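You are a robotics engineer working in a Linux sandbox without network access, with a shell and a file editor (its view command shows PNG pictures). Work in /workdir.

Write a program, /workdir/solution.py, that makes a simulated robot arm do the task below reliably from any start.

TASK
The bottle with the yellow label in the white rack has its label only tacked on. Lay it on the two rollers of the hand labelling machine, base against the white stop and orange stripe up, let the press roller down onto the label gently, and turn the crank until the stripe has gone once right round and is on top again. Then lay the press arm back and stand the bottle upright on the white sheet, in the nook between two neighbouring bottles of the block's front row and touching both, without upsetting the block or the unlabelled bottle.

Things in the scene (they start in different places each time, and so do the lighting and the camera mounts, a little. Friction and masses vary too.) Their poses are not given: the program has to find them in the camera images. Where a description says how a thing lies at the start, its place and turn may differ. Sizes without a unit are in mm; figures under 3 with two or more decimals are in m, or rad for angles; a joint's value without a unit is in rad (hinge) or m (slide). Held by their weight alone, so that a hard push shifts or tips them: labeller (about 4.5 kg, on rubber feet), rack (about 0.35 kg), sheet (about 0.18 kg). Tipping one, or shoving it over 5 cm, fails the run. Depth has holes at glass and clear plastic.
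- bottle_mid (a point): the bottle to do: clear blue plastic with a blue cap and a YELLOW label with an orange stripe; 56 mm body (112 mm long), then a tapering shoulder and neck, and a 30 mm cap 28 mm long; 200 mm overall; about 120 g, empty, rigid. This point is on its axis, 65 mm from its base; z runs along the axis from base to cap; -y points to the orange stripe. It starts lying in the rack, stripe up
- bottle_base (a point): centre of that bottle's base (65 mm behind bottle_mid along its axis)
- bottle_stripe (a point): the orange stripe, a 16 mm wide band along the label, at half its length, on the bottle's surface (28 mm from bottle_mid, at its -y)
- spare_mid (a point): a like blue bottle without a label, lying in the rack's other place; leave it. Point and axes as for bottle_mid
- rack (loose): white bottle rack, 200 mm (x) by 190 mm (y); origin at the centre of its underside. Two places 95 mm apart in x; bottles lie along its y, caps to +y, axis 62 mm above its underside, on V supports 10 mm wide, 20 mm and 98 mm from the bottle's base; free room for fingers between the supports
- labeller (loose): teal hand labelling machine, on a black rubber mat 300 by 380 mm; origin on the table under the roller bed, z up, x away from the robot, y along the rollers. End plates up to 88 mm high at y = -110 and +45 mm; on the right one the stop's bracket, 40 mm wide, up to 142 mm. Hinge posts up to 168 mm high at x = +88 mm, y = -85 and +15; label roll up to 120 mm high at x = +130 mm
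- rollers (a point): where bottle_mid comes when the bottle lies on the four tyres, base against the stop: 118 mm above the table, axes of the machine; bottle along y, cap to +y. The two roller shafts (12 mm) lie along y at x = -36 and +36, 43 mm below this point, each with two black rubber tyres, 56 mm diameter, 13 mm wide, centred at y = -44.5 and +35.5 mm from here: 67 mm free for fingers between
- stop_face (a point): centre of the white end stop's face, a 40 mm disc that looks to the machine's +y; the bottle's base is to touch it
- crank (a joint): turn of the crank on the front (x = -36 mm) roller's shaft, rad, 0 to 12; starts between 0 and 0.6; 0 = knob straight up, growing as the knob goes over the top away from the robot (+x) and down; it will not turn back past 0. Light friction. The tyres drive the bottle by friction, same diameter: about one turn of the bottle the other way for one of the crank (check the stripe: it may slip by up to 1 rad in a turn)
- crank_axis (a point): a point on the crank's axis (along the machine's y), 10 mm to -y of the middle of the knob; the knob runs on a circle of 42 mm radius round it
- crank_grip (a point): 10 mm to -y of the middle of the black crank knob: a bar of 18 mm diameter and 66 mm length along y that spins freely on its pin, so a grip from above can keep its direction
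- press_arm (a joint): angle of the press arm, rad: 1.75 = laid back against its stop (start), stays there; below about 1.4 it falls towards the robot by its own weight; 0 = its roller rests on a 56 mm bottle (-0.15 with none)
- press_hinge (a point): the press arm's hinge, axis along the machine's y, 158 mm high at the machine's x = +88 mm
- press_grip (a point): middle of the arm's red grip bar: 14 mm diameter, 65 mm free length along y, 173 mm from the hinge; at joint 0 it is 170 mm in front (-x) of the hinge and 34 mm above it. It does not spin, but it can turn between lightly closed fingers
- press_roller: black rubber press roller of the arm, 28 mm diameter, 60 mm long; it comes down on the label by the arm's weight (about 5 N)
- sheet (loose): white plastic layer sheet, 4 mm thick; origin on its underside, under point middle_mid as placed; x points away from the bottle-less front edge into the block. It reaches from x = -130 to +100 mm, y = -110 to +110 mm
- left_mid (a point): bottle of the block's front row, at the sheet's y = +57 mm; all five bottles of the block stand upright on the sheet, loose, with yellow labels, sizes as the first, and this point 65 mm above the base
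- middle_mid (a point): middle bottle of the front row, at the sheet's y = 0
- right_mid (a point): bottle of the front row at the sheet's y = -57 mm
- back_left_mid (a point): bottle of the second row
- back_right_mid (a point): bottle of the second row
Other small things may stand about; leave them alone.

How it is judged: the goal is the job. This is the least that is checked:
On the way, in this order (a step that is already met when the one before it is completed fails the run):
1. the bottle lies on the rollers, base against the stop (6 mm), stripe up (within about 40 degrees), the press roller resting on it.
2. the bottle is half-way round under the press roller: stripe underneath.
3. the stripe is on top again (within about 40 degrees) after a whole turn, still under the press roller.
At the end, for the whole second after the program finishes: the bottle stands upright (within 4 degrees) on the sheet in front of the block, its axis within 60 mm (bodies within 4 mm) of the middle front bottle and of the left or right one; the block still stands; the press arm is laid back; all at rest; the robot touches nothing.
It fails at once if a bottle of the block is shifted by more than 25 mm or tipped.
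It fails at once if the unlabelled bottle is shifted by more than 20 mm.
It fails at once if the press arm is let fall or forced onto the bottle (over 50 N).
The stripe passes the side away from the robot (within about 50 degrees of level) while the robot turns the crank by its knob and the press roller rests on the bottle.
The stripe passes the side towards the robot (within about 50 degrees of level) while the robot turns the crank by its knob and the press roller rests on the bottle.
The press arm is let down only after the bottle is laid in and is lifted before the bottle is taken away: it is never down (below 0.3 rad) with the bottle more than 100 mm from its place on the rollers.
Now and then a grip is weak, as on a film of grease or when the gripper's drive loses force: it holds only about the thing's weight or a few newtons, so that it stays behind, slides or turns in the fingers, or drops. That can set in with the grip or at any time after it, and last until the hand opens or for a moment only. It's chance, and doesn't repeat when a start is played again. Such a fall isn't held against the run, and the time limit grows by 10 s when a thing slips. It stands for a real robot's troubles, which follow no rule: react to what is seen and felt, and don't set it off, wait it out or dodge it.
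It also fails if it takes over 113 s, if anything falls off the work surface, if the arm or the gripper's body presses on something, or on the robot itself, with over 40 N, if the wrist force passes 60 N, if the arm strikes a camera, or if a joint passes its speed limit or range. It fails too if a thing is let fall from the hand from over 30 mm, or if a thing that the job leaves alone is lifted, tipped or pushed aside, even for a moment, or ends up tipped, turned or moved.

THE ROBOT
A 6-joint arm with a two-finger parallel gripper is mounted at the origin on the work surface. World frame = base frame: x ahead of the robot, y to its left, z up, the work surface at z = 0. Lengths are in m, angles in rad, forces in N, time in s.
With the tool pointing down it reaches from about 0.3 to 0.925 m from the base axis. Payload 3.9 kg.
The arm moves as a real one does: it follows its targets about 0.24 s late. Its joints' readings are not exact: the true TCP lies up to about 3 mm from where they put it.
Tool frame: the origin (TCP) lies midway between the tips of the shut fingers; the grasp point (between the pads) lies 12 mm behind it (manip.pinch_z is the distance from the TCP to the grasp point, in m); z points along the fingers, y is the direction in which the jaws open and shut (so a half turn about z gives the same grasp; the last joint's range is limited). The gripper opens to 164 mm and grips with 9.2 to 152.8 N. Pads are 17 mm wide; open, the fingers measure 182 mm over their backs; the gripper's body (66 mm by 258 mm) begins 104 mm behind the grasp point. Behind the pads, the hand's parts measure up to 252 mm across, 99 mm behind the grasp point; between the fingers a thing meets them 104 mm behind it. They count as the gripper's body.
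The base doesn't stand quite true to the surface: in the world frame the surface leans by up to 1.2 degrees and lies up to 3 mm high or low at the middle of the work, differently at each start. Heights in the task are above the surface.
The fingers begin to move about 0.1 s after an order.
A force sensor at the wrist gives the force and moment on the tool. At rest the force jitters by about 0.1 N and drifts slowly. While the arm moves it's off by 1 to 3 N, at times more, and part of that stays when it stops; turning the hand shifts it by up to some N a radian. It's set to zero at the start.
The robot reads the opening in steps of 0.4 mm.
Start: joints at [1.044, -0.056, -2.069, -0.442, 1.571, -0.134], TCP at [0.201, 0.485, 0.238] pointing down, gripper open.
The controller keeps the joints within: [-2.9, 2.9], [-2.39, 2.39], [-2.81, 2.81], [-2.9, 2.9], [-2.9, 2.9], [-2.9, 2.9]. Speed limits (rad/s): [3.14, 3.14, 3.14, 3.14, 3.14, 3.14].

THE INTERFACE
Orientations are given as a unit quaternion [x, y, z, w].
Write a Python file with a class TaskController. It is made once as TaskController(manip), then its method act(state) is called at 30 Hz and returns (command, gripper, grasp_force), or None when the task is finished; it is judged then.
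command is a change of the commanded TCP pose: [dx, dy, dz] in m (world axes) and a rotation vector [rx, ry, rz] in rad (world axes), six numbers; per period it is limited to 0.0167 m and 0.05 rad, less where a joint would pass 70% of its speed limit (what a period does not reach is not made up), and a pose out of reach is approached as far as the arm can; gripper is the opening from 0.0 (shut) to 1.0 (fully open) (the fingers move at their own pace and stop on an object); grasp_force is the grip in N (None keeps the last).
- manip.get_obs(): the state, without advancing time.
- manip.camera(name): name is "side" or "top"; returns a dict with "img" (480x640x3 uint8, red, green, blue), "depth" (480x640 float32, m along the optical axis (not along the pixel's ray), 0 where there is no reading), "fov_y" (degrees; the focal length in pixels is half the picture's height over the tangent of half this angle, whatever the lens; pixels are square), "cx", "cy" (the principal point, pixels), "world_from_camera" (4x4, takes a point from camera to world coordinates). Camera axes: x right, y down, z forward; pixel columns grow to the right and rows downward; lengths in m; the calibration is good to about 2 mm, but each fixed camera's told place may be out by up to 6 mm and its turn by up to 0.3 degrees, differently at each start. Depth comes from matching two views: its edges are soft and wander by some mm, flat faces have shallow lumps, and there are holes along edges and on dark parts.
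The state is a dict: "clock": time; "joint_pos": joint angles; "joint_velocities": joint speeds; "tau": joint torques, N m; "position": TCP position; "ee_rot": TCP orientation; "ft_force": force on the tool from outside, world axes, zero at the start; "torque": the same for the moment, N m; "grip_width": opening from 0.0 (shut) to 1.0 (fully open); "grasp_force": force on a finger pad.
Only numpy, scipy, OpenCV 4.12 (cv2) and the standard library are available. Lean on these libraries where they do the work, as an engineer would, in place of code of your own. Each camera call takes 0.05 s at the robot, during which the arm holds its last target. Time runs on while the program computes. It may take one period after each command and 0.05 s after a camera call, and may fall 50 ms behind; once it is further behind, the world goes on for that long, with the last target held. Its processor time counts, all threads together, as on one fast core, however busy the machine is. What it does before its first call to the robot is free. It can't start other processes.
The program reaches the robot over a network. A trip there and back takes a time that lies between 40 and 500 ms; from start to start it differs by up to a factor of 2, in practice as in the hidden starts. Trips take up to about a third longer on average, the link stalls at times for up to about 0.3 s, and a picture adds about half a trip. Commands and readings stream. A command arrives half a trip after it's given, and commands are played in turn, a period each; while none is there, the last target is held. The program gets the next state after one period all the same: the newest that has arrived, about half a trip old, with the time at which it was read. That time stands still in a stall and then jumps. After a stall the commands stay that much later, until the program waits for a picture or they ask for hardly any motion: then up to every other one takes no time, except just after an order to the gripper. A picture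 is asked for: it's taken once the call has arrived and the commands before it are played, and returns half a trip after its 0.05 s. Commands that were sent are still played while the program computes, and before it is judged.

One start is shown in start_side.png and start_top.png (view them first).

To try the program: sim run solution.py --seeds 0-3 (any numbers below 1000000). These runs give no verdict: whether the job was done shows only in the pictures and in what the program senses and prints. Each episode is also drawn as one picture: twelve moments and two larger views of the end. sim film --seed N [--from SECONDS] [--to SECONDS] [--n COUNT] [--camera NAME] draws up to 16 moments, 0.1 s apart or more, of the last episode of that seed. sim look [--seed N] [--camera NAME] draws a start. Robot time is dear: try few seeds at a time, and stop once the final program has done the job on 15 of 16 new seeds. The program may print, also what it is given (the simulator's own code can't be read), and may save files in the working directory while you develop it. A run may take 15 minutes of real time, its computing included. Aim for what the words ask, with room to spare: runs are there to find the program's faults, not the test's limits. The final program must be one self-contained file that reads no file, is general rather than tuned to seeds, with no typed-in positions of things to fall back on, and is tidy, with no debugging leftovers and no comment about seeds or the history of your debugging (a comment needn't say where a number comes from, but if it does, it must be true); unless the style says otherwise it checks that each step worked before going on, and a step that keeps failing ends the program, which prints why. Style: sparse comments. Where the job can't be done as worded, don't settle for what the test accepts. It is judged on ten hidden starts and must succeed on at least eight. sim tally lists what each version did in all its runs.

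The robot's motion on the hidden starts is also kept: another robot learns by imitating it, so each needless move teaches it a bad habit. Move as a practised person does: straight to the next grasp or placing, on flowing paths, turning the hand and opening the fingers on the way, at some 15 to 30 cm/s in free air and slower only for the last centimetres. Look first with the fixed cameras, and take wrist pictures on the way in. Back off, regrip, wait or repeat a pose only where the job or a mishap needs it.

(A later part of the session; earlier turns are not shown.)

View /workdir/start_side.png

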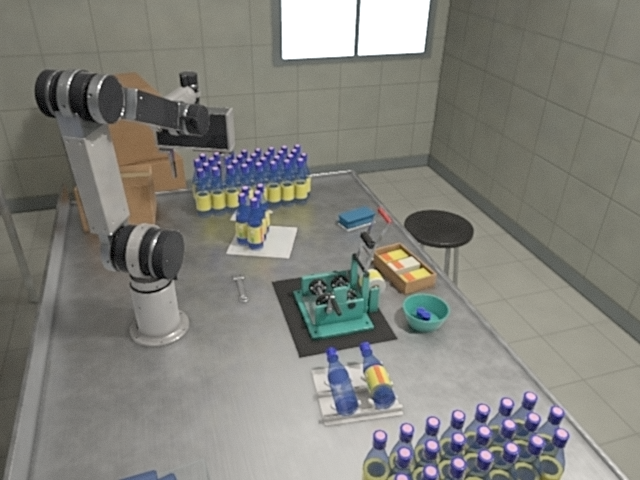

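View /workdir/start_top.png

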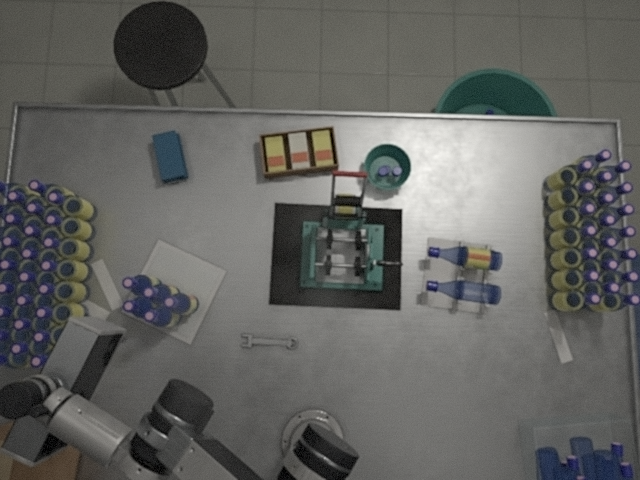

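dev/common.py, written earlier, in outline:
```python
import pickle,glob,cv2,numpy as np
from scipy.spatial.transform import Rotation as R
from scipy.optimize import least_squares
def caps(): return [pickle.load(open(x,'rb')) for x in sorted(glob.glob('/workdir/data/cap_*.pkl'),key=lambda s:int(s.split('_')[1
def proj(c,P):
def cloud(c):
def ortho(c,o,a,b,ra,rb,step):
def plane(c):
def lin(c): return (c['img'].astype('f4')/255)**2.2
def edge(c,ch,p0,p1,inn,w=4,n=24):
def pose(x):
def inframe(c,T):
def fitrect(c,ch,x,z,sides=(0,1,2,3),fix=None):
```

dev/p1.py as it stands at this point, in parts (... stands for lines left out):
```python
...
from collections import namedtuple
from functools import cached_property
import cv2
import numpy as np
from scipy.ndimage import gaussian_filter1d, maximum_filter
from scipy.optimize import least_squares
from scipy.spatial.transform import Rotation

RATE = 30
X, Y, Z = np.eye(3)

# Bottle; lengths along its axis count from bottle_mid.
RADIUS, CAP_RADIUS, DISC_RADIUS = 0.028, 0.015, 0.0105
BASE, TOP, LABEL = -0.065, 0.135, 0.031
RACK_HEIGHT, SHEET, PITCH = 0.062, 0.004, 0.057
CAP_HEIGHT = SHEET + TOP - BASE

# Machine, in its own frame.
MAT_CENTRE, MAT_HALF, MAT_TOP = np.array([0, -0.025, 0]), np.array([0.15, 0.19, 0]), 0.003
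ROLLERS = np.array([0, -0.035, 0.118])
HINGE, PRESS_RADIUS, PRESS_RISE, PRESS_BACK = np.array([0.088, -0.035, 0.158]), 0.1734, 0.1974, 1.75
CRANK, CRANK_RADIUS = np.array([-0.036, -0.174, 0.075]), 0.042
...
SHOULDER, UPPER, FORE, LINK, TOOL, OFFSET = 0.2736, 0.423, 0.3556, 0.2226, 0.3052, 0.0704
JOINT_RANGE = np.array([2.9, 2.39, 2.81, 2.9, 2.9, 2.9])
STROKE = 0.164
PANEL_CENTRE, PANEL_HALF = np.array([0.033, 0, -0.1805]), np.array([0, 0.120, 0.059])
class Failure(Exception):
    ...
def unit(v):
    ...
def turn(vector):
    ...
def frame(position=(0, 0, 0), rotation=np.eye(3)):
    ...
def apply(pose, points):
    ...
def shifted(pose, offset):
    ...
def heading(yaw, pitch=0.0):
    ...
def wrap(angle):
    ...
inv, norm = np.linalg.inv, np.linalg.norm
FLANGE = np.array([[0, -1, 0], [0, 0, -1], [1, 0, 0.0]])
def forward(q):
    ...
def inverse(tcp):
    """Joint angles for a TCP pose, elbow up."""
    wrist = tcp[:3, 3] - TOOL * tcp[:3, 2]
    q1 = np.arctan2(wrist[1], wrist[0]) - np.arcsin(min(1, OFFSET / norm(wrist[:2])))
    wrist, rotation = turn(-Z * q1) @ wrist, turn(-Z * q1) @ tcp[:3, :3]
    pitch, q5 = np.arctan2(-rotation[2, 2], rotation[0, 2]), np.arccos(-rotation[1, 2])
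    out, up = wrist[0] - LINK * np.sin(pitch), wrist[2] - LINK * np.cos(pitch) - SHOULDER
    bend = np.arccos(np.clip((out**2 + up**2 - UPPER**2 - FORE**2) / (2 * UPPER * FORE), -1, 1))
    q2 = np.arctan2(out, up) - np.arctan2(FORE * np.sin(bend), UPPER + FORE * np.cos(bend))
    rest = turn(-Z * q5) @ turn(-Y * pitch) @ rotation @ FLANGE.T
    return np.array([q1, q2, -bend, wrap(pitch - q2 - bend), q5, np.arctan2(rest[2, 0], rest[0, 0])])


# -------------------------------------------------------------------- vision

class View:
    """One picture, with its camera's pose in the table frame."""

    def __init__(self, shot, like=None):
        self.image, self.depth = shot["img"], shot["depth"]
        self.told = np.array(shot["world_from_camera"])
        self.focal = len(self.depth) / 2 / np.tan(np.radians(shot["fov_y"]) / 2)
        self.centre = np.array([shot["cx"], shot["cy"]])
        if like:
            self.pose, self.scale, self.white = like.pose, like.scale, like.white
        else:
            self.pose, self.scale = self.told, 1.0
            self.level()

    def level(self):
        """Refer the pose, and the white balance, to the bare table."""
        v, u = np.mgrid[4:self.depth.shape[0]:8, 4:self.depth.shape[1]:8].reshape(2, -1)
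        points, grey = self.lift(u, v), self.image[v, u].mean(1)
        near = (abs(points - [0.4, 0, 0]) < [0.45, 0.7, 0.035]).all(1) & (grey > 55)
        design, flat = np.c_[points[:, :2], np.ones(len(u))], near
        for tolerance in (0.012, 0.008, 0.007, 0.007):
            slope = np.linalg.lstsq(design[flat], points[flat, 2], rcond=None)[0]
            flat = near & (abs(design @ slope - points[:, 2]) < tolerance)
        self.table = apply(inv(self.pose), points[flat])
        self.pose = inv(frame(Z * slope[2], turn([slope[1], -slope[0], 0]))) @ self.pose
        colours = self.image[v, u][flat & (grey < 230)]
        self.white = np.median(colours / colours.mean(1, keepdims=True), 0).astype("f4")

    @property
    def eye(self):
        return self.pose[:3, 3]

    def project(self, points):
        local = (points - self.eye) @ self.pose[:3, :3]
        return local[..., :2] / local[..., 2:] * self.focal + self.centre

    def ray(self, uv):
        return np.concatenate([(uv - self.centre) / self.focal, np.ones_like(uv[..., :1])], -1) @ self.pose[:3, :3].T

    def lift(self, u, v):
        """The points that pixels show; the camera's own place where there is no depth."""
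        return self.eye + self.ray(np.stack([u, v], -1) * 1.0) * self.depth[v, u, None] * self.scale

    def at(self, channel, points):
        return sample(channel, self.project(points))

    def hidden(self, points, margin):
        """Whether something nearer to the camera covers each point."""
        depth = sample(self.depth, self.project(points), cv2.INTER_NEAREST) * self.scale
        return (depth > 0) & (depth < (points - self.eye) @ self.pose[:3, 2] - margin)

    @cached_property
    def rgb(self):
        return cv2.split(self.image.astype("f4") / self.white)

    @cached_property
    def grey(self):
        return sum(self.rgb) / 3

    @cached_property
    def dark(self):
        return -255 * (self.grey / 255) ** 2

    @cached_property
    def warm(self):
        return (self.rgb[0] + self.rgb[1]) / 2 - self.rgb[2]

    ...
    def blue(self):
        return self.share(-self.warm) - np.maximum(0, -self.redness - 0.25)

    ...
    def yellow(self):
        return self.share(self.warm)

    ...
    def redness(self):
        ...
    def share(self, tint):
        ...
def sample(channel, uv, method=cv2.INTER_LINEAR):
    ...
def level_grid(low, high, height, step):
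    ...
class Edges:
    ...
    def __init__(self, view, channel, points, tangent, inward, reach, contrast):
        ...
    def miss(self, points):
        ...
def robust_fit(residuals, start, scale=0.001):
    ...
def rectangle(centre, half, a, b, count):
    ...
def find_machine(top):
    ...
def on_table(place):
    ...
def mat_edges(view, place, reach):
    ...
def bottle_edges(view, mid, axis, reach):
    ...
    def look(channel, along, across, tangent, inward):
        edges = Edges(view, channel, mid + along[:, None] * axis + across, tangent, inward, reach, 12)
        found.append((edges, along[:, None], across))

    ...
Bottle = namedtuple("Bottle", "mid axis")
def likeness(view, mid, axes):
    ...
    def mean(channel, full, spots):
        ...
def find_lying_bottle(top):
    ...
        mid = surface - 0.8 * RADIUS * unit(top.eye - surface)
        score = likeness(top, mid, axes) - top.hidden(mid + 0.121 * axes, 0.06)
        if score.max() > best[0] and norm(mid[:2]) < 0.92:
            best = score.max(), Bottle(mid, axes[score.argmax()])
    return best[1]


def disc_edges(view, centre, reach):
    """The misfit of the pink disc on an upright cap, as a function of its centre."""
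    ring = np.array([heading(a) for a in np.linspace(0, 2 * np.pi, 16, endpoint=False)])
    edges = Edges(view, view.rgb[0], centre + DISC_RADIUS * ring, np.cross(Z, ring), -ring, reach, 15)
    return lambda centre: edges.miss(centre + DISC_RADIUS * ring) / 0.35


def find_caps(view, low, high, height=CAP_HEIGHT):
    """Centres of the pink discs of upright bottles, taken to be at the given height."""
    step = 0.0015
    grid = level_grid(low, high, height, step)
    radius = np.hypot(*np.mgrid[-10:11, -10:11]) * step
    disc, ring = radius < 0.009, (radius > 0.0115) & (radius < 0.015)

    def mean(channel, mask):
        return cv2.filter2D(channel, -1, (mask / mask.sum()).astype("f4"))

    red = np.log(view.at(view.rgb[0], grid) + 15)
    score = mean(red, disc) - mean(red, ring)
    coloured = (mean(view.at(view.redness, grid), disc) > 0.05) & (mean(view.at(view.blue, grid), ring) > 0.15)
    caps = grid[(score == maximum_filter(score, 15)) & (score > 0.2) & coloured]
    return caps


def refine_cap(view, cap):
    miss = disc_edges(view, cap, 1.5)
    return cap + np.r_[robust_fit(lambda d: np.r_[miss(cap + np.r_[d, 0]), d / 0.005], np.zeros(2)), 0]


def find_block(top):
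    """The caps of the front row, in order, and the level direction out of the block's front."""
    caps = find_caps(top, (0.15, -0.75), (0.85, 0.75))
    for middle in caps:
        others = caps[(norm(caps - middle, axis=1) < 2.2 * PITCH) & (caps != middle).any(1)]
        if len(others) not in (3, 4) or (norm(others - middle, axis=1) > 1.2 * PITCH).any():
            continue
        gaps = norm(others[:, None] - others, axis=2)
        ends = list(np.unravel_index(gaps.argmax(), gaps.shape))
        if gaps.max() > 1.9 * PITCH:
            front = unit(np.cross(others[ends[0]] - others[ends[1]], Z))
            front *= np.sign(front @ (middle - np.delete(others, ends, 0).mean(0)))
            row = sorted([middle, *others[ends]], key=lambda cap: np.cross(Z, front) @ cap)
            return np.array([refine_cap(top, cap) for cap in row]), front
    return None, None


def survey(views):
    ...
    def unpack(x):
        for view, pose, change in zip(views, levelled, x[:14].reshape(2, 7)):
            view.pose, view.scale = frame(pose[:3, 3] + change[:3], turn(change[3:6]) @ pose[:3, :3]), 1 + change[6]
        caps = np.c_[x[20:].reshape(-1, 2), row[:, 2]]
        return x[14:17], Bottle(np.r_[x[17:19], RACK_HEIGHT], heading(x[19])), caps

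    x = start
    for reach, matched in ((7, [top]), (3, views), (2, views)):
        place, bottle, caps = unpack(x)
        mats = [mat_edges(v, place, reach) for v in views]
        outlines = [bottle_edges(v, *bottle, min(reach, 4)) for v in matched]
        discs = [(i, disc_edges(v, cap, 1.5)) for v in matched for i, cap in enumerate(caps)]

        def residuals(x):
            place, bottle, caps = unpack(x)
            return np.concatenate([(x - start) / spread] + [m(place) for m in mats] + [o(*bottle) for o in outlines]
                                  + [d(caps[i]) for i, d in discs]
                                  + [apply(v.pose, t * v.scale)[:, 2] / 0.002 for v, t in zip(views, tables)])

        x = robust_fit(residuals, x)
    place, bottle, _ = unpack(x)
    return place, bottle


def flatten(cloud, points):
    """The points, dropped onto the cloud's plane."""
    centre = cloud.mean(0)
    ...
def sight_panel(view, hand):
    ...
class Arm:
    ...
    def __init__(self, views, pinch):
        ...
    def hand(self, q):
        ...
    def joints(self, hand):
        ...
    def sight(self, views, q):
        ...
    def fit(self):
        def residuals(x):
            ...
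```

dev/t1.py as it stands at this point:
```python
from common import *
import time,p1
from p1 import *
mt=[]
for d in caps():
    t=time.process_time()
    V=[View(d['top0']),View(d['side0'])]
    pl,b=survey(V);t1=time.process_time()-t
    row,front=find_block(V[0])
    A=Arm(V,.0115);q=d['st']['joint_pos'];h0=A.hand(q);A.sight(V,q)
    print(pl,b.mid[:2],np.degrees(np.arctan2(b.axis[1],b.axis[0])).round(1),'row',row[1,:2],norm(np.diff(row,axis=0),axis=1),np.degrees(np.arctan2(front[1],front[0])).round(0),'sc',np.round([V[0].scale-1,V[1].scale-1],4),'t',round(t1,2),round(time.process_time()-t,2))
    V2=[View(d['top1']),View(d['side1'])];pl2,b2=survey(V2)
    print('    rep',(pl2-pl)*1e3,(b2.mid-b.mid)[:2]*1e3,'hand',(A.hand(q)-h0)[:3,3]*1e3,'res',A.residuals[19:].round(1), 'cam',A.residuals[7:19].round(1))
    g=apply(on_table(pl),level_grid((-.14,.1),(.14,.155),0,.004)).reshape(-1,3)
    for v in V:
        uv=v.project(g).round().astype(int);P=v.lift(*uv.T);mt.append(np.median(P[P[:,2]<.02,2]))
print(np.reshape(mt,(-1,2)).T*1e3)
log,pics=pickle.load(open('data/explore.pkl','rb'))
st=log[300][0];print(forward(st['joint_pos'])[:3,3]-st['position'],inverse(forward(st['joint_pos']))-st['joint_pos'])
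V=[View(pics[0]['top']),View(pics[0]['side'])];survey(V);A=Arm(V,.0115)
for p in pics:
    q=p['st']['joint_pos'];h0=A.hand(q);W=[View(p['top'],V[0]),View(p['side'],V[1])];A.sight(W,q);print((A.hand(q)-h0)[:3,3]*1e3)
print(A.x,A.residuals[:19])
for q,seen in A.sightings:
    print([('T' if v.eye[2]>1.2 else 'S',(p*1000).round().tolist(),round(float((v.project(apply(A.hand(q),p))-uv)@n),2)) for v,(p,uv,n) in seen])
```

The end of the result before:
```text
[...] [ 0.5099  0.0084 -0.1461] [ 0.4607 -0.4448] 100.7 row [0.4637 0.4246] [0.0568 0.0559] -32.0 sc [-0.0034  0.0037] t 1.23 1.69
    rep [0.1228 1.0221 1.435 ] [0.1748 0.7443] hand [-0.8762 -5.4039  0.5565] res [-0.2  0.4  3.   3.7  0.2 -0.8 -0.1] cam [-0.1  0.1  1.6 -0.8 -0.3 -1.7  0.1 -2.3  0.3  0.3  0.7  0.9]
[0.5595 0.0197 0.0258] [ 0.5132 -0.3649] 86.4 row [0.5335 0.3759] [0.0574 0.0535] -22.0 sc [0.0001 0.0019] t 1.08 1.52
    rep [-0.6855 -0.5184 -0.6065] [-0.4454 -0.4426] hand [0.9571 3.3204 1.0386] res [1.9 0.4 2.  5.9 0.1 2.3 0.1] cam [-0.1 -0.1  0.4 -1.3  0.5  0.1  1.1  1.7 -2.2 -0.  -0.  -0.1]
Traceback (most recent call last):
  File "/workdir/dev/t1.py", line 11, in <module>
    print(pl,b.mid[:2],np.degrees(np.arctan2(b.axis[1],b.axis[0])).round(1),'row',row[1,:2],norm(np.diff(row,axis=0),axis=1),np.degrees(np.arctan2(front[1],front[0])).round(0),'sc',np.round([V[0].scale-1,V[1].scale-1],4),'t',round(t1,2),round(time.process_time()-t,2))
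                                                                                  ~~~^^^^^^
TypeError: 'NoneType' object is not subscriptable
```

```bash
cd /workdir; cat > dev/t2.py <<'E'
from common import *
from p1 import *
o=[]
for d in caps():
    v=View(d['top0']);c=find_caps(v,(.25,.25),(.65,.62));m=c.mean(0)
    g=level_grid(m[:2]-.09,m[:2]+.09,CAP_HEIGHT,.0005)
    im=np.dstack([sample(ch,v.project(g),cv2.INTER_CUBIC) for ch in v.rgb[::-1]]).clip(0,255).astype('u1').copy()
    for p in c:
        for q,col in((p,(0,0,255)),(refine_cap(v,p),(0,255,0))):
            cv2.circle(im,tuple((((q-g[0,0])[1::-1])/.0005*16).astype(int)),21*16,col,1,cv2.LINE_AA,4)
    o.append(im[:360,:360])
o+=[o[0]*0]
cv2.imwrite('pics/caps.png',np.vstack([np.hstack(o[i:i+5]) for i in(0,5,10)]))
E
python3 dev/t2.py
```

View /workdir/pics/caps.png

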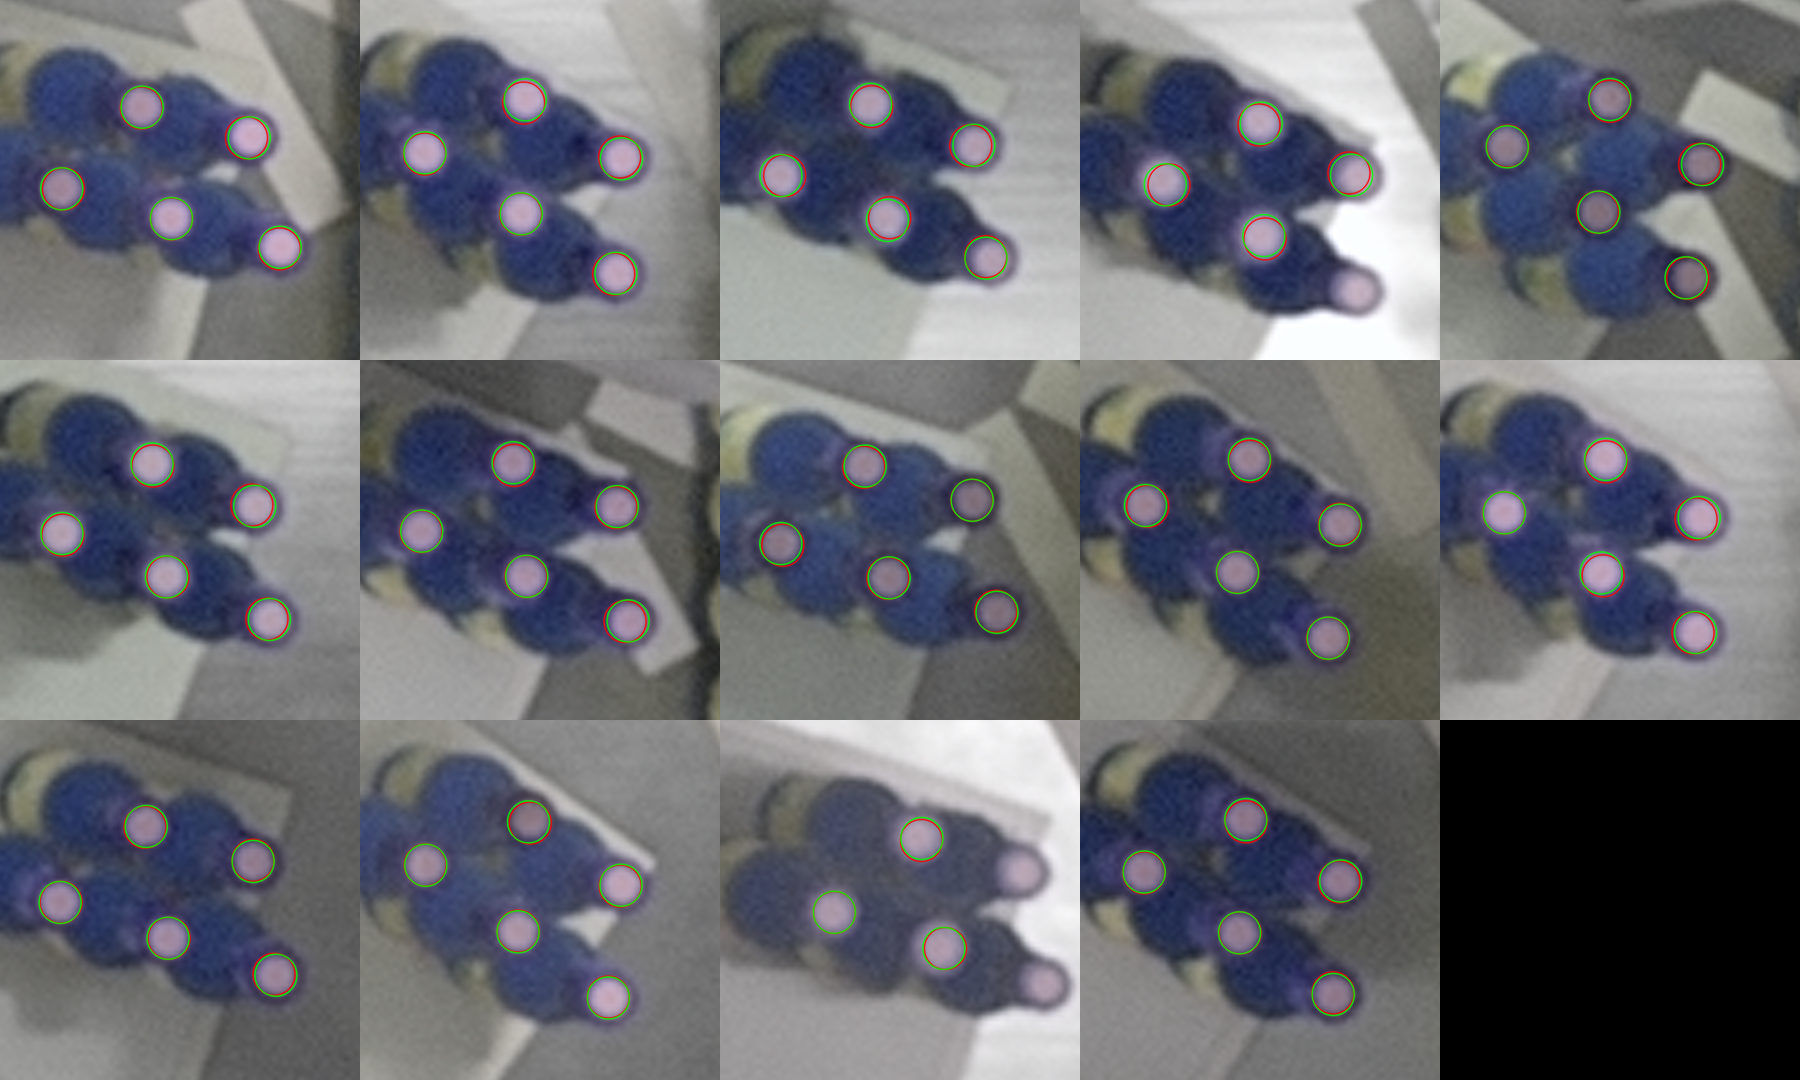

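```bash
cd /workdir; cat > dev/t2.py <<'E'
from common import *
from p1 import *
o=[];S=[]
for d in caps():
    v=View(d['top0']);c=find_caps(v,(.25,.25),(.65,.62));m=c.mean(0)
    g=level_grid(m[:2]-.1,m[:2]+.1,CAP_HEIGHT,.001)
    r,gg,b=[sample(ch,v.project(g),cv2.INTER_CUBIC)[:200,:200] for ch in v.rgb]
    L=lambda x:255*(x.clip(0)/255)**2
    s=View(d['side0']);u=s.project(m).astype(int);rs,gs,bs=[cv2.resize(ch[u[1]-25:u[1]+25,u[0]-25:u[0]+25],(200,200),interpolation=cv2.INTER_CUBIC) for ch in s.rgb]
    o.append(np.hstack([(r-gg)*3+80,(L(r)-L(gg))*3+80,(rs-gs)*3+80]).clip(0,255).astype('u1'))
o+=[o[0]*0]
cv2.imwrite('pics/caps.png',np.vstack([np.hstack(o[i:i+3]) for i in range(0,15,3)]))
E
python3 dev/t2.py
```

View /workdir/pics/caps.png

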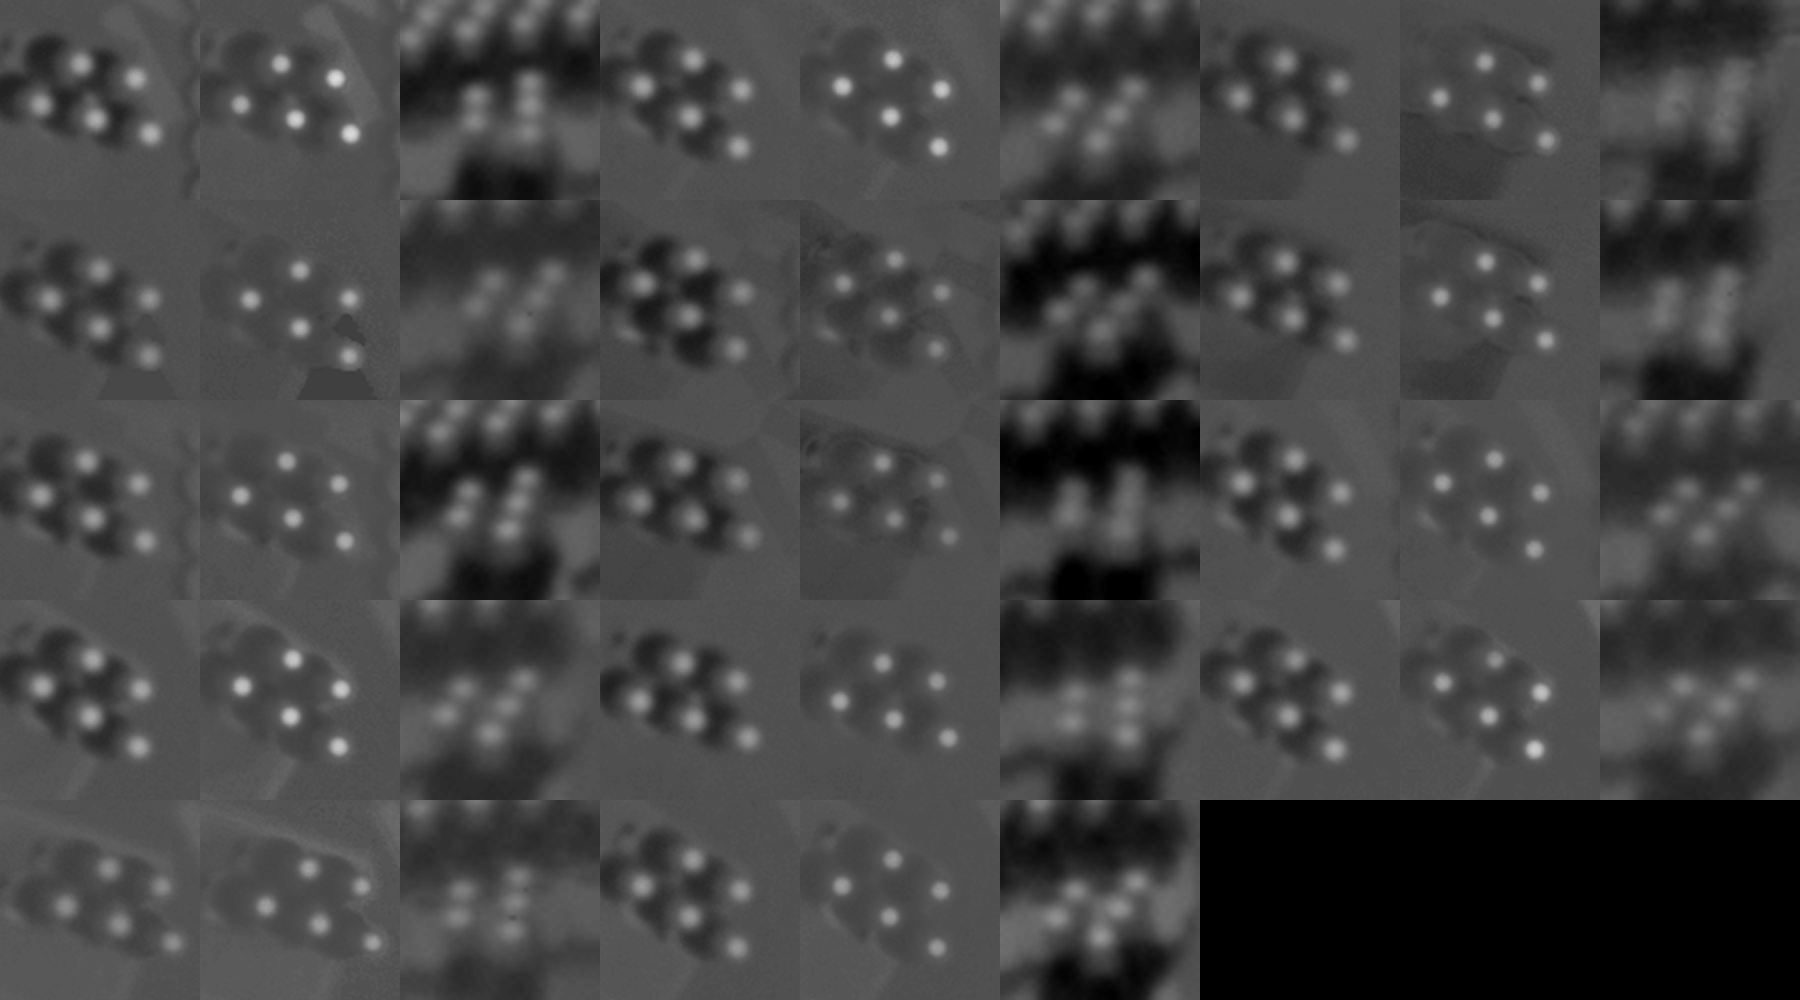

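```bash
cd /workdir; python3 - <<'E'
import re
s=open('dev/p1.py').read()
s=s.replace('''    @cached_property
    def blue(self):''','''    @cached_property
    def pink(self):
        return (self.rgb[0] ** 2 - self.rgb[1] ** 2) / 255

    @cached_property
    def blue(self):''')
a=s.index('    radius = np.hypot(*np.mgrid[-10:11');b=s.index('def refine_cap')
s=s[:a]+'''    radius = np.hypot(*np.mgrid[-13:14, -13:14]) * step
    disc, ring = radius < 0.008, (radius > 0.013) & (radius < 0.019)

    def mean(channel, mask):
        return cv2.filter2D(view.at(channel, grid), -1, (mask / mask.sum()).astype("f4"))

    score = mean(view.pink, disc) - mean(view.pink, ring)
    coloured = (mean(view.redness, disc) > 0.03) & (mean(view.blue, disc) > 0.12)
    return grid[(score == maximum_filter(score, 19)) & (score > 3.5) & coloured]


'''+s[b:]
s=s.replace("RATE = 30","cv2.setNumThreads(1)\n\nRATE = 30")
open('dev/p1.py','w').write(s)
E
cat > dev/t2.py <<'E'
from common import *
from p1 import *
res={}
ring = np.array([heading(a) for a in np.linspace(0, 2 * np.pi, 24, endpoint=False)])
def byedge(ch,rad,reach,con):
    def f(v,c):
        for it in range(2):
            e=Edges(v,ch(v),c+rad*ring,np.cross(Z,ring),-ring,reach,con)
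            c=c+np.r_[robust_fit(lambda d:np.r_[e.miss(c+np.r_[d,0]+rad*ring)/.2,d/.005],np.zeros(2)),0]
        return c
    return f
def cen(ch,lev,rad):
    def f(v,c):
        for it in range(4):
            g=level_grid(c[:2]-.015,c[:2]+.0151,c[2],.001);w=sample(ch(v),v.project(g),cv2.INTER_CUBIC);r=norm(g-c,axis=2)
            hi=w[r<.005].mean();lo=np.median(w[(r>.012)&(r<.015)]);w=np.clip((w-lo)/(hi-lo)-lev,0,.8-lev)*(r<rad)
            c=(g*w[...,None]).sum((0,1))/w.sum()
        return c
    return f
M={'raw':lambda v,c:c,'R':byedge(lambda v:v.rgb[0],.0105,1.5,15),'R9':byedge(lambda v:v.rgb[0],.0095,1,10),'lin':byedge(lambda v:-v.dark,.0095,1.2,3),'pink':byedge(lambda v:v.pink,.009,1.5,1),'cp':cen(lambda v:v.pink,.4,.013),'cp2':cen(lambda v:v.pink,.25,.013),'cl':cen(lambda v:-v.dark,.5,.0115)}
for d in caps():
  for k in('top0','top1'):
    v=View(d[k]);c=find_caps(v,(.25,.25),(.65,.62));call=find_caps(v,(.15,-.62),(.85,.62))
    print(len(c),len(call),[round(float(v.at(v.pink,p[None])[0])) for p in c],np.round(v.at(v.blue,c),2),np.round(v.at(v.redness,c),2))
    for n,f in M.items():
        p=np.array([f(v,x) for x in c]);D=norm(p[:,None]-p,axis=2);D=D[np.triu_indices(len(p),1)];res.setdefault(n,[]).extend(D[D<.07]*1e3)
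for n,r in res.items(): print(n,np.mean(r).round(2),np.std(r).round(2),np.min(r).round(2),np.max(r).round(2))
E
python3 dev/t2.py
```

```text
Traceback (most recent call last):
  File "/workdir/dev/t2.py", line 24, in <module>
    print(len(c),len(call),[round(float(v.at(v.pink,p[None])[0])) for p in c],np.round(v.at(v.blue,c),2),np.round(v.at(v.redness,c),2))
                                                                                       ~~~~^^^^^^^^^^
  File "/workdir/dev/p1.py", line 150, in at
    return sample(channel, self.project(points))
  File "/workdir/dev/p1.py", line 194, in sample
    grid = uv.astype("f4").reshape(-1, uv.shape[-2] if uv.ndim > 1 else 1, 2)
ValueError: cannot reshape array of size 0 into shape (0,2)
```

```bash
cd /workdir; cat > dev/t3.py <<'E'
from common import *
from p1 import *
for d in caps():
    v=View(d['top0']);step=.0015;grid=level_grid((.25,.25),(.65,.62),CAP_HEIGHT,step)
    radius = np.hypot(*np.mgrid[-13:14, -13:14]) * step
    disc, ring = radius < 0.008, (radius > 0.013) & (radius < 0.019)
    mean=lambda channel, mask: cv2.filter2D(v.at(channel, grid), -1, (mask / mask.sum()).astype("f4"))
    sc=mean(v.pink,disc)-mean(v.pink,ring);pk=(sc==maximum_filter(sc,19));o=np.argsort(-sc[pk])[:7]
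    print(sc[pk][o].round(1),mean(v.redness,disc)[pk][o].round(2),mean(v.blue,disc)[pk][o].round(2),mean(v.blue,(radius>.01)&(radius<.015))[pk][o].round(2))
E
python3 dev/t3.py
```

```text
[33.1 32.6 31.3 26.7 23.5  5.1  4.3] [0.13 0.13 0.13 0.13 0.13 0.05 0.01] [ 0.09  0.1   0.09  0.09  0.09 -0.04 -0.13] [0.25 0.37 0.23 0.34 0.34 0.06 0.08]
[29.8 29.2 28.  27.5 27.1  8.2  3.2] [0.11 0.11 0.11 0.11 0.11 0.1  0.03] [ 0.1   0.1   0.09  0.09  0.09 -0.11 -0.07] [0.36 0.36 0.28 0.22 0.21 0.01 0.03]
[20.8 19.8 19.4 18.9 18.1  3.7  1.9] [ 0.08  0.08  0.08  0.08  0.08 -0.02 -0.02] [0.09 0.1  0.1  0.08 0.08 0.02 0.02] [0.29 0.31 0.29 0.19 0.16 0.11 0.01]
[24.  22.9 21.1 21.  20.8  6.4  3.1] [0.09 0.09 0.09 0.08 0.08 0.05 0.  ] [ 0.09  0.08  0.06  0.09  0.05 -0.07 -0.01] [0.28 0.26 0.12 0.25 0.1  0.02 0.02]
[17.4 16.5 14.9 14.8 13.6 12.3  7. ] [0.1  0.1  0.09 0.1  0.1  0.11 0.04] [ 0.09  0.08 -0.15  0.1   0.07  0.06 -0.09] [ 0.38  0.27 -0.04  0.4   0.18  0.15  0.02]
[21.1 20.6 20.  19.3 19.1  6.6  6.2] [ 0.08  0.08  0.08  0.09  0.08 -0.   -0.01] [ 0.08  0.08  0.09  0.08  0.07 -0.01  0.01] [ 0.3   0.3   0.3   0.2   0.17 -0.01 -0.01]
[23.7 23.7 21.2 20.8 20.4 11.   4.5] [0.11 0.12 0.12 0.12 0.12 0.07 0.02] [ 0.12  0.12  0.12  0.1   0.11 -0.09 -0.09] [0.42 0.39 0.37 0.22 0.23 0.01 0.  ]
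[17.7 14.7 14.6 11.4 10.6  4.9  4. ] [ 0.09  0.09  0.09  0.1   0.1   0.01 -0.02] [ 0.09  0.09  0.1   0.07  0.07 -0.07 -0.17] [ 0.3   0.3   0.34  0.15  0.18 -0.   -0.  ]
[20.7 20.  19.  18.1 17.8 10.5  5.6] [0.12 0.12 0.12 0.12 0.12 0.09 0.04] [ 0.09  0.09  0.08  0.08  0.08 -0.16 -0.13] [ 0.37  0.38  0.29  0.23  0.21 -0.06 -0.02]
[30.9 30.1 28.9 27.6 27.4  7.4  3.9] [0.12 0.12 0.12 0.12 0.12 0.08 0.02] [ 0.1   0.11  0.09  0.08  0.08 -0.09 -0.02] [0.34 0.35 0.3  0.2  0.18 0.03 0.02]
[21.6 21.4 19.5 19.1 16.7  4.3  3.2] [0.12 0.11 0.11 0.12 0.12 0.02 0.03] [ 0.12  0.13  0.11  0.1   0.1  -0.03 -0.31] [ 0.35  0.38  0.36  0.25  0.25  0.06 -0.22]
[29.4 25.8 24.5 21.7 15.   5.   4.1] [0.12 0.12 0.11 0.11 0.11 0.04 0.03] [ 0.07  0.06  0.08  0.08  0.07 -0.06 -0.07] [ 0.21  0.17  0.3   0.3   0.22  0.02 -0.05]
[19.4 19.3 18.8 16.4 15.8  3.6  3.5] [0.09 0.09 0.08 0.09 0.08 0.02 0.02] [ 0.06  0.07  0.06  0.05  0.05 -0.    0.  ] [ 0.15  0.17  0.16  0.08  0.09 -0.03  0.03]
[19.7 18.7 17.9 16.9 16.7 10.6  3.8] [0.13 0.12 0.13 0.13 0.13 0.1  0.03] [ 0.11  0.12  0.12  0.11  0.1  -0.11 -0.1 ] [ 0.37  0.39  0.37  0.27  0.24 -0.    0.02]
```

```bash
cd /workdir; python3 - <<'E'
s=open('dev/p1.py').read()
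s=s.replace("(mean(view.redness, disc) > 0.03) & (mean(view.blue, disc) > 0.12)","(mean(view.redness, disc) > 0.04) & (mean(view.blue, disc) > 0.01)").replace("(score > 3.5)","(score > 4.5)")
open('dev/p1.py','w').write(s)
E
python3 dev/t2.py | cut -c1-40 | awk 'NR>28{print;next}{printf "%s/%s ",$1,$2}'
```

```text
5/5 5/5 5/5 5/5 5/5 5/5 5/5 5/5 5/5 5/5 5/5 5/5 5/5 5/5 5/5 5/5 5/5 5/5 5/5 5/5 5/5 5/5 5/5 5/5 5/5 5/5 5/5 5/5 raw 57.11 0.73 55.5 58.81
R 56.48 1.3 50.22 58.15
R9 56.69 1.02 50.94 59.44
lin 56.79 0.83 52.55 58.09
pink 57.04 0.46 55.21 57.97
cp 57.23 0.35 56.22 57.86
cp2 57.24 0.35 56.19 57.9
cl 56.9 0.49 55.36 57.86
```

```bash
cd /workdir; python3 - <<'E'
s=open('dev/p1.py').read()
a=s.index('def disc_edges');b=s.index('def find_caps')
s=s[:a]+s[b:]
a=s.index('def refine_cap');b=s.index('def find_block')
s=s[:a]+'''def centre_cap(view, channel, cap):
    """The centroid of the bright spot near `cap`, at the same height."""
    patch = level_grid((-0.015, -0.015), (0.0151, 0.0151), 0, 0.001)
    radius = norm(patch, axis=2)
    for _ in range(5):
        value = sample(channel, view.project(cap + patch), cv2.INTER_CUBIC)
        high, low = value[radius < 0.005].mean(), np.median(value[(radius > 0.012) & (radius < 0.015)])
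        weight = np.clip((value - low) / max(high - low, 1e-3) - 0.4, 0, 0.4) * (radius < 0.013) + 1e-9
        cap = cap + np.average(patch, (0, 1), weight)
    return cap


'''+s[b:]
s=s.replace("refine_cap(top, cap)","centre_cap(top, top.pink, cap)")
s=s.replace("discs = [(i, disc_edges(v, cap, 1.5)) for v in matched for i, cap in enumerate(caps)]",
"""discs = [(v, v.project(np.reshape([centre_cap(v, channel, cap) for cap in caps], (-1, 3))))
                 for v, channel in zip(matched, (top.pink, side.rgb[0] ** 2))]""")
s=s.replace("[d(caps[i]) for i, d in discs]","[(v.project(caps) - uv).ravel() / 0.2 for v, uv in discs]")
s=s.replace("        x = robust_fit(residuals, x)\n","        x = robust_fit(residuals, x)\n    if DEBUG is not None: DEBUG.update(locals())\n").replace("RATE = 30","DEBUG={}\nRATE = 30")
s=s.replace("RADIUS, CAP_RADIUS, DISC_RADIUS = 0.028, 0.015, 0.0105","RADIUS, CAP_RADIUS = 0.028, 0.015")
s=s.replace("return (self.rgb[0] + self.rgb[1]) / 2 - self.rgb[2]","return ((self.rgb[0] ** 2 + self.rgb[1] ** 2) / 2 - self.rgb[2] ** 2) / 255")
s=s.replace("return self.share(-self.warm) - np.maximum(0, -self.redness - 0.25)","return -self.yellow - np.maximum(0, -self.redness - 0.25)").replace("return self.share(self.warm)","return self.share((self.rgb[0] + self.rgb[1]) / 2 - self.rgb[2])").replace("tangent, inward, reach, 12)","tangent, inward, reach, 4)")
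open('dev/p1.py','w').write(s)
s=open('dev/t1.py').read()
s=s.replace("    row,front=find_block","    G=p1.DEBUG;pl_,b_,c_=G['unpack'](G['x']);print('   discs',[(v.project(c_)-uv).ravel().round(1) for v,uv in G['discs']][1],'mat',[(len(m(pl_)),m(pl_).mean().round(2),m(pl_).std().round(2)) for m in G['mats']],'bot',[(len(o(*b_)),o(*b_)[:-18].mean().round(1),o(*b_)[-18:-9].mean().round(1),o(*b_)[-9:].mean().round(1),o(*b_).std().round(1)) for o in G['outlines']])\n    row,front=find_block").replace("import time,p1","import time,p1\nnp.set_printoptions(legacy='1.25')")
open('dev/t1.py','w').write(s)
E
OPENBLAS_NUM_THREADS=1 python3 dev/t1.py
```

```text
   discs [-0.1  0.1 -0.   0.2  0.1 -0.1] mat [(75, 0.03, 0.46), (58, -0.13, 1.08)] bot [(44, 0.8, -1.1, -1.2, 2.2), (39, 0.9, -0.8, -0.6, 1.9)]
[0.4948 0.094  0.0529] [ 0.5475 -0.3266] 80.3 row [0.4608 0.4677] [0.057  0.0571] -15.0 sc [0.0027 0.0003] t 0.63 0.85
    rep [0.3276 1.0092 0.592 ] [0.1952 1.2578] hand [-4.218   0.1159  1.2319] res [-0.8  0.1  0.2  1.1 -0.1  0.1] cam [-0.8  0.6 -0.5  1.3  0.4  0.4 -0.4 -0.8  0.3 -0.5  0.3  0. ]
   discs [ 0.   0.  -0.1  0.   0.1  0.1] mat [(75, 0.16, 0.56), (58, -0.04, 1.01)] bot [(44, 0.9, -0.6, -0.6, 2.4), (41, 1.4, -1.3, -1.1, 2.2)]
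[ 0.5103  0.0083 -0.1459] [ 0.4597 -0.4449] 100.0 row [0.4634 0.4246] [0.0568 0.0569] -32.0 sc [-0.0033  0.0037] t 0.73 0.93
    rep [-0.4647  1.1051  1.7817] [-0.4026  0.7619] hand [-0.7695 -5.9332  0.8843] res [-0.6  0.4  2.5  4.1  0.6 -1.3 -0.1] cam [-0.1 -0.1  1.6 -0.7 -0.2 -1.9  0.1 -2.4  0.4  0.3  0.6  1. ]
   discs [-0.2  0.9 -0.   0.7  0.1  0.5] mat [(75, 0.29, 0.46), (65, -0.77, 1.16)] bot [(38, -0.9, -0.4, -1.7, 2.4), (40, 0.3, -2.0, -0.3, 1.9)]
[0.5602 0.0212 0.0258] [ 0.5144 -0.3632] 85.8 row [0.5329 0.3768] [0.0572 0.0576] -22.0 sc [-0.0001  0.0042] t 0.53 0.73
    rep [-0.5519 -0.6275  0.0051] [-0.8498 -0.4944] hand [1.8616 6.069  1.8426] res [ 0.9  5.3  2.1  3.  -0.1] cam [-0.1  0.   0.6 -1.1  0.5 -0.2  1.2  2.8 -2.8  0.  -0.1 -0.2]
   discs [0.1 0.  0.  0.2 0.2 0.1] mat [(78, 0.23, 1.13), (61, -0.48, 1.03)] bot [(39, -0.8, -0.2, -1.4, 2.3), (34, 0.0, -2.6, -0.4, 2.3)]
[ 0.5538  0.0386 -0.1232] [ 0.4558 -0.4397] 62.4 row [0.4794 0.4243] [0.0571 0.0569] -30.0 sc [0.0001 0.0032] t 0.54 0.73
    rep [0.2181 0.1525 0.1353] [ 1.8287 -1.0815] hand [5.3855 6.0818 0.932 ] res [0.2 0.2 1.  1.5 0.1] cam [ 0.8  0.5  0.4  0.1  0.6 -0.1  0.5  2.  -0.4  0.2 -2.  -0.3]
   discs [-0.   0.1  0.2  0.   0.1  0.1] mat [(74, 0.08, 0.52), (57, -0.02, 1.25)] bot [(40, 0.6, -1.0, -1.2, 2.4), (39, 0.7, -0.1, 0.2, 1.8)]
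[ 0.5396  0.0771 -0.1272] [ 0.3817 -0.2877] 73.9 row [0.3874 0.458 ] [0.057  0.0574] -35.0 sc [ 0.0054 -0.0059] t 0.55 0.74
    rep [0.0234 0.6189 0.3994] [-0.2257  0.5161] hand [-3.0473 -1.9818 -2.1032] res [-0.7 -0.1  2.1  2.3  0.5 -0.2  0.2] cam [-0.3  0.6 -0.7 -0.2  0.3 -0.3 -0.5 -0.9  0.5 -0.   0.1  0.5]
   discs [0.1 0.1 0.2 0.1 0.2 0.2] mat [(74, 0.12, 0.57), (60, -0.18, 1.19)] bot [(42, -0.2, -1.0, -1.0, 2.4), (41, -0.3, -1.1, -0.8, 2.3)]
[ 0.5224  0.0463 -0.064 ] [ 0.4663 -0.3358] 66.7 row [0.5326 0.3957] [0.057  0.0574] -22.0 sc [0.0042 0.0015] t 0.53 0.71
    rep [-0.179   0.724   1.7377] [0.7101 0.8122] hand [-0.0916 -3.5417  0.3571] res [-0.5  4.3  1.7  0.7 -0.1 -0.1] cam [ 0.2  0.2 -0.7 -0.4  0.8 -1.9 -0.3 -1.4  1.2  0.7 -0.4  1.2]
   discs [-0.3  0.1 -0.2  0.2 -0.1  0. ] mat [(77, 0.01, 0.65), (59, -0.15, 0.63)] bot [(40, -0.2, -0.8, -1.0, 1.9), (38, -0.2, -1.1, -0.6, 2.3)]
[ 0.5513  0.0968 -0.0801] [ 0.5038 -0.4353] 72.4 row [0.4184 0.4699] [0.0573 0.057 ] -23.0 sc [0.0032 0.0001] t 0.53 0.71
    rep [-0.2585 -0.4825 -0.4198] [ 0.3002 -0.712 ] hand [-6.486   0.7758 -1.3836] res [-0.4  2.6  1.1 10.2 -0.5  1.1] cam [-0.6 -0.  -0.7 -0.3  0.1  0.8 -0.8  0.6  0.2  0.3  0.5  1. ]
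   discs [-0.  -0.  -0.1  0.   0.1  0.1] mat [(74, 0.06, 0.42), (53, 0.11, 0.93)] bot [(38, -0.7, -1.1, -1.2, 1.9), (43, 0.5, -0.9, -1.1, 1.5)]
[ 0.4871  0.0919 -0.0362] [ 0.4849 -0.2935] 103.8 row [0.4289 0.4331] [0.0567 0.0575] -18.0 sc [-0.0014 -0.0026] t 0.57 0.76
    rep [0.9072 0.018  0.4942] [-0.7149 -0.5539] hand [-2.3409 -2.2352 -0.1449] res [-0.2  0.   0.1 -0.  -0.3 -0.1] cam [-0.4 -0.7  0.4 -0.4  0.2  0.6 -0.2 -0.2  0.7  0.5 -0.1 -0.2]
   discs [-0.   0.2 -0.  -0.1  0.   0. ] mat [(75, 0.12, 0.36), (56, -0.39, 1.12)] bot [(42, 0.0, -0.8, -1.6, 2.3), (40, 0.3, -0.4, 0.5, 2.0)]
[ 0.4954  0.0484 -0.0819] [ 0.5861 -0.3934] 78.6 row [0.4874 0.4424] [0.0571 0.0571] -35.0 sc [0.0039 0.0011] t 0.51 0.71
    rep [ 0.0186  0.0771 -0.5711] [ 0.0393 -0.0877] hand [-1.4556 -6.5024 -1.3078] res [-0.2  0.4  3.6  3.9  0.8 -0.2  0. ] cam [ 0.  -0.6  0.3 -0.4  0.3  0.2 -0.1 -1.8  0.1 -0.7 -0.1  0.3]
   discs [ 0.   0.3  0.1  0.5 -0.1  0.3] mat [(77, 0.09, 0.94), (63, -0.74, 1.84)] bot [(40, 1.0, -0.5, -0.9, 2.1), (43, 0.7, -1.4, -0.9, 2.1)]
[0.5539 0.036  0.0822] [ 0.5962 -0.354 ] 91.1 row [0.5126 0.411 ] [0.0569 0.057 ] -32.0 sc [-0.0006 -0.0005] t 0.53 0.72
    rep [-0.2424  0.0894 -0.1606] [ 0.1982 -0.2155] hand [ 2.3407 -1.1673  2.0425] res [-1.2  0.2  1.4  6.6  1.1 -0.8 -0.1] cam [ 0.9  0.5  0.4 -0.7  0.  -1.7 -0.6 -1.1  0.1  0.6  0.2  1.9]
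   discs [-0.   0.   0.1  0.   0.2  0. ] mat [(75, 0.11, 0.35), (55, -0.21, 0.91)] bot [(38, 0.8, -1.3, -1.3, 2.2), (43, -0.9, -0.8, -0.7, 1.7)]
[ 0.5214  0.0268 -0.1384] [ 0.4183 -0.3857] 99.0 row [0.5088 0.3692] [0.0569 0.0574] -18.0 sc [-0.0024  0.0037] t 0.5 0.68
    rep [0.0392 0.1934 0.5675] [0.4145 0.268 ] hand [-5.7275 -0.4     2.5789] res [ 0.3  0.4  3.8  3.3  0.2  0.4 -0.1] cam [-0.4  0.2 -0.3 -0.3  2.3 -0.  -0.4 -0.4  0.8  0.8 -0.2  0.9]
   discs [ 0.  -0.  -0.   0.  -0.  -0.1] mat [(75, -0.08, 0.56), (58, 0.36, 1.34)] bot [(46, 0.2, -0.7, -0.7, 2.6), (44, 0.7, -0.8, -1.4, 1.9)]
[ 0.5342  0.0161 -0.1052] [ 0.5244 -0.4045] 112.1 row [0.4873 0.3865] [0.0572 0.0571] -35.0 sc [ 0.0039 -0.0018] t 0.49 0.68
    rep [0.074  0.4511 0.7751] [-0.1212 -0.1769] hand [-3.345  -2.0332  2.7621] res [-0.6  0.3  4.2  3.8  0.4 -0.7 -0.2] cam [-0.1 -0.3  0.8  0.2  1.3 -0.4 -0.4 -0.5  1.9  0.2 -0.4  1. ]
   discs [0.  0.1 0.  0.1 0.1 0. ] mat [(74, 0.11, 0.4), (56, -0.15, 0.85)] bot [(42, 0.8, -0.9, -1.3, 2.6), (39, -0.8, -1.8, -1.1, 2.2)]
[ 0.5513  0.0617 -0.0738] [ 0.4326 -0.3003] 88.3 row [0.4856 0.4213] [0.0571 0.0566] -19.0 sc [0.0042 0.0077] t 0.52 0.7
    rep [ 0.3177 -0.0548  0.9463] [-2.861  -0.1677] hand [-0.4544  0.833   0.1439] res [0.3 0.2 3.8 4.  0.6 1.1 0. ] cam [-0.2  1.   0.5  0.1 -1.5 -0.4  0.7 -0.4  0.3  0.1  2.7  0.2]
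   discs [ 0.   0.1  0.8  0.7 -0.   0. ] mat [(74, 0.24, 0.43), (54, -0.53, 0.76)] bot [(43, 0.3, -0.5, -2.6, 3.0), (45, 1.0, -0.5, 1.1, 1.8)]
[ 0.5167  0.0683 -0.0943] [ 0.566  -0.3446] 98.3 row [0.5116 0.4029] [0.057  0.0571] -33.0 sc [ 0.0036 -0.0021] t 0.52 0.71
    rep [-0.3004  1.3821 -1.07  ] [1.5429 1.8495] hand [-4.3527 -2.4883 -1.9213] res [-0.1  2.7  0.4  5.6  0.9 -0.7  0.7] cam [-0.7  0.1 -0.8  1.4 -0.5 -0.7  0.3 -0.4  1.6 -0.9  0.5  2.2]
[[ 3.874   3.1392  1.7187  2.3033  3.1767  3.6207  3.2909  3.3463  2.2517  1.5712  1.9885  4.1016  4.2048  2.6227]
 [-1.0478  3.6472  3.5299 -1.4513  3.2905  6.5679  7.694  -1.7463  0.4865  8.7122  2.4349 -1.6688  5.2152  6.1941]]
[-0.0001  0.0002  0.0002] [-0. -0.  0.  0.  0.  0.]
[-0.2333 -7.0377  1.8676]
[-3.8244  6.4751 -2.4449]
[-0.3805 -0.4202 -0.0376]
[ 0.1631 -0.1516  0.2521]
[ 0.6646 -0.0109  0.0626]
[ 0.0001 -0.0013 -0.0011 -0.0115 -0.0033 -0.001  -0.0007 -0.0022 -0.0073 -0.0006 -0.0003  0.0004] [-0.3633 -1.2344 -4.0501 -0.3134 -0.1534  0.2212  0.1794  0.0846  0.5504  1.8925 -0.3138 -0.064  -1.8433 -0.3317 -1.6898 -0.1382  0.9299  0.1911  0.7134]
[('T', [-33.0, 120.0, -174.0], 0.01), ('T', [-33.0, -120.0, -210.0], 2.73), ('T', [-33.0, 28.0, -121.0], 1.12), ('T', [-33.0, 12.0, -240.0], 0.29), ('S', [-33.0, 120.0, -181.0], 0.48), ('S', [-33.0, -120.0, -153.0], -0.37), ('S', [-33.0, -24.0, -121.0], -0.23)]
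[('T', [33.0, 120.0, -183.0], 0.04), ('T', [33.0, -120.0, -178.0], 0.51), ('T', [33.0, 2.0, -121.0], -0.19), ('T', [33.0, 1.0, -239.0], 1.09), ('S', [33.0, 120.0, -181.0], 0.47), ('S', [33.0, -120.0, -182.0], -0.09), ('S', [33.0, -0.0, -122.0], 0.46), ('S', [33.0, 0.0, -239.0], 0.52)]
[('T', [33.0, 120.0, -183.0], 0.59), ('T', [33.0, -120.0, -181.0], 0.33), ('T', [33.0, -5.0, -122.0], 0.32), ('T', [33.0, -41.0, -240.0], 0.14), ('S', [33.0, 120.0, -176.0], 0.26), ('S', [33.0, -120.0, -181.0], -0.09), ('S', [33.0, 4.0, -122.0], 0.77), ('S', [33.0, -37.0, -240.0], 0.1)]
[('S', [33.0, -120.0, -181.0], 0.21), ('S', [33.0, -13.0, -122.0], 0.1), ('S', [33.0, -9.0, -240.0], 0.34)]
[('T', [-33.0, -120.0, -181.0], -0.03), ('T', [-33.0, -46.0, -121.0], -0.31)]
```

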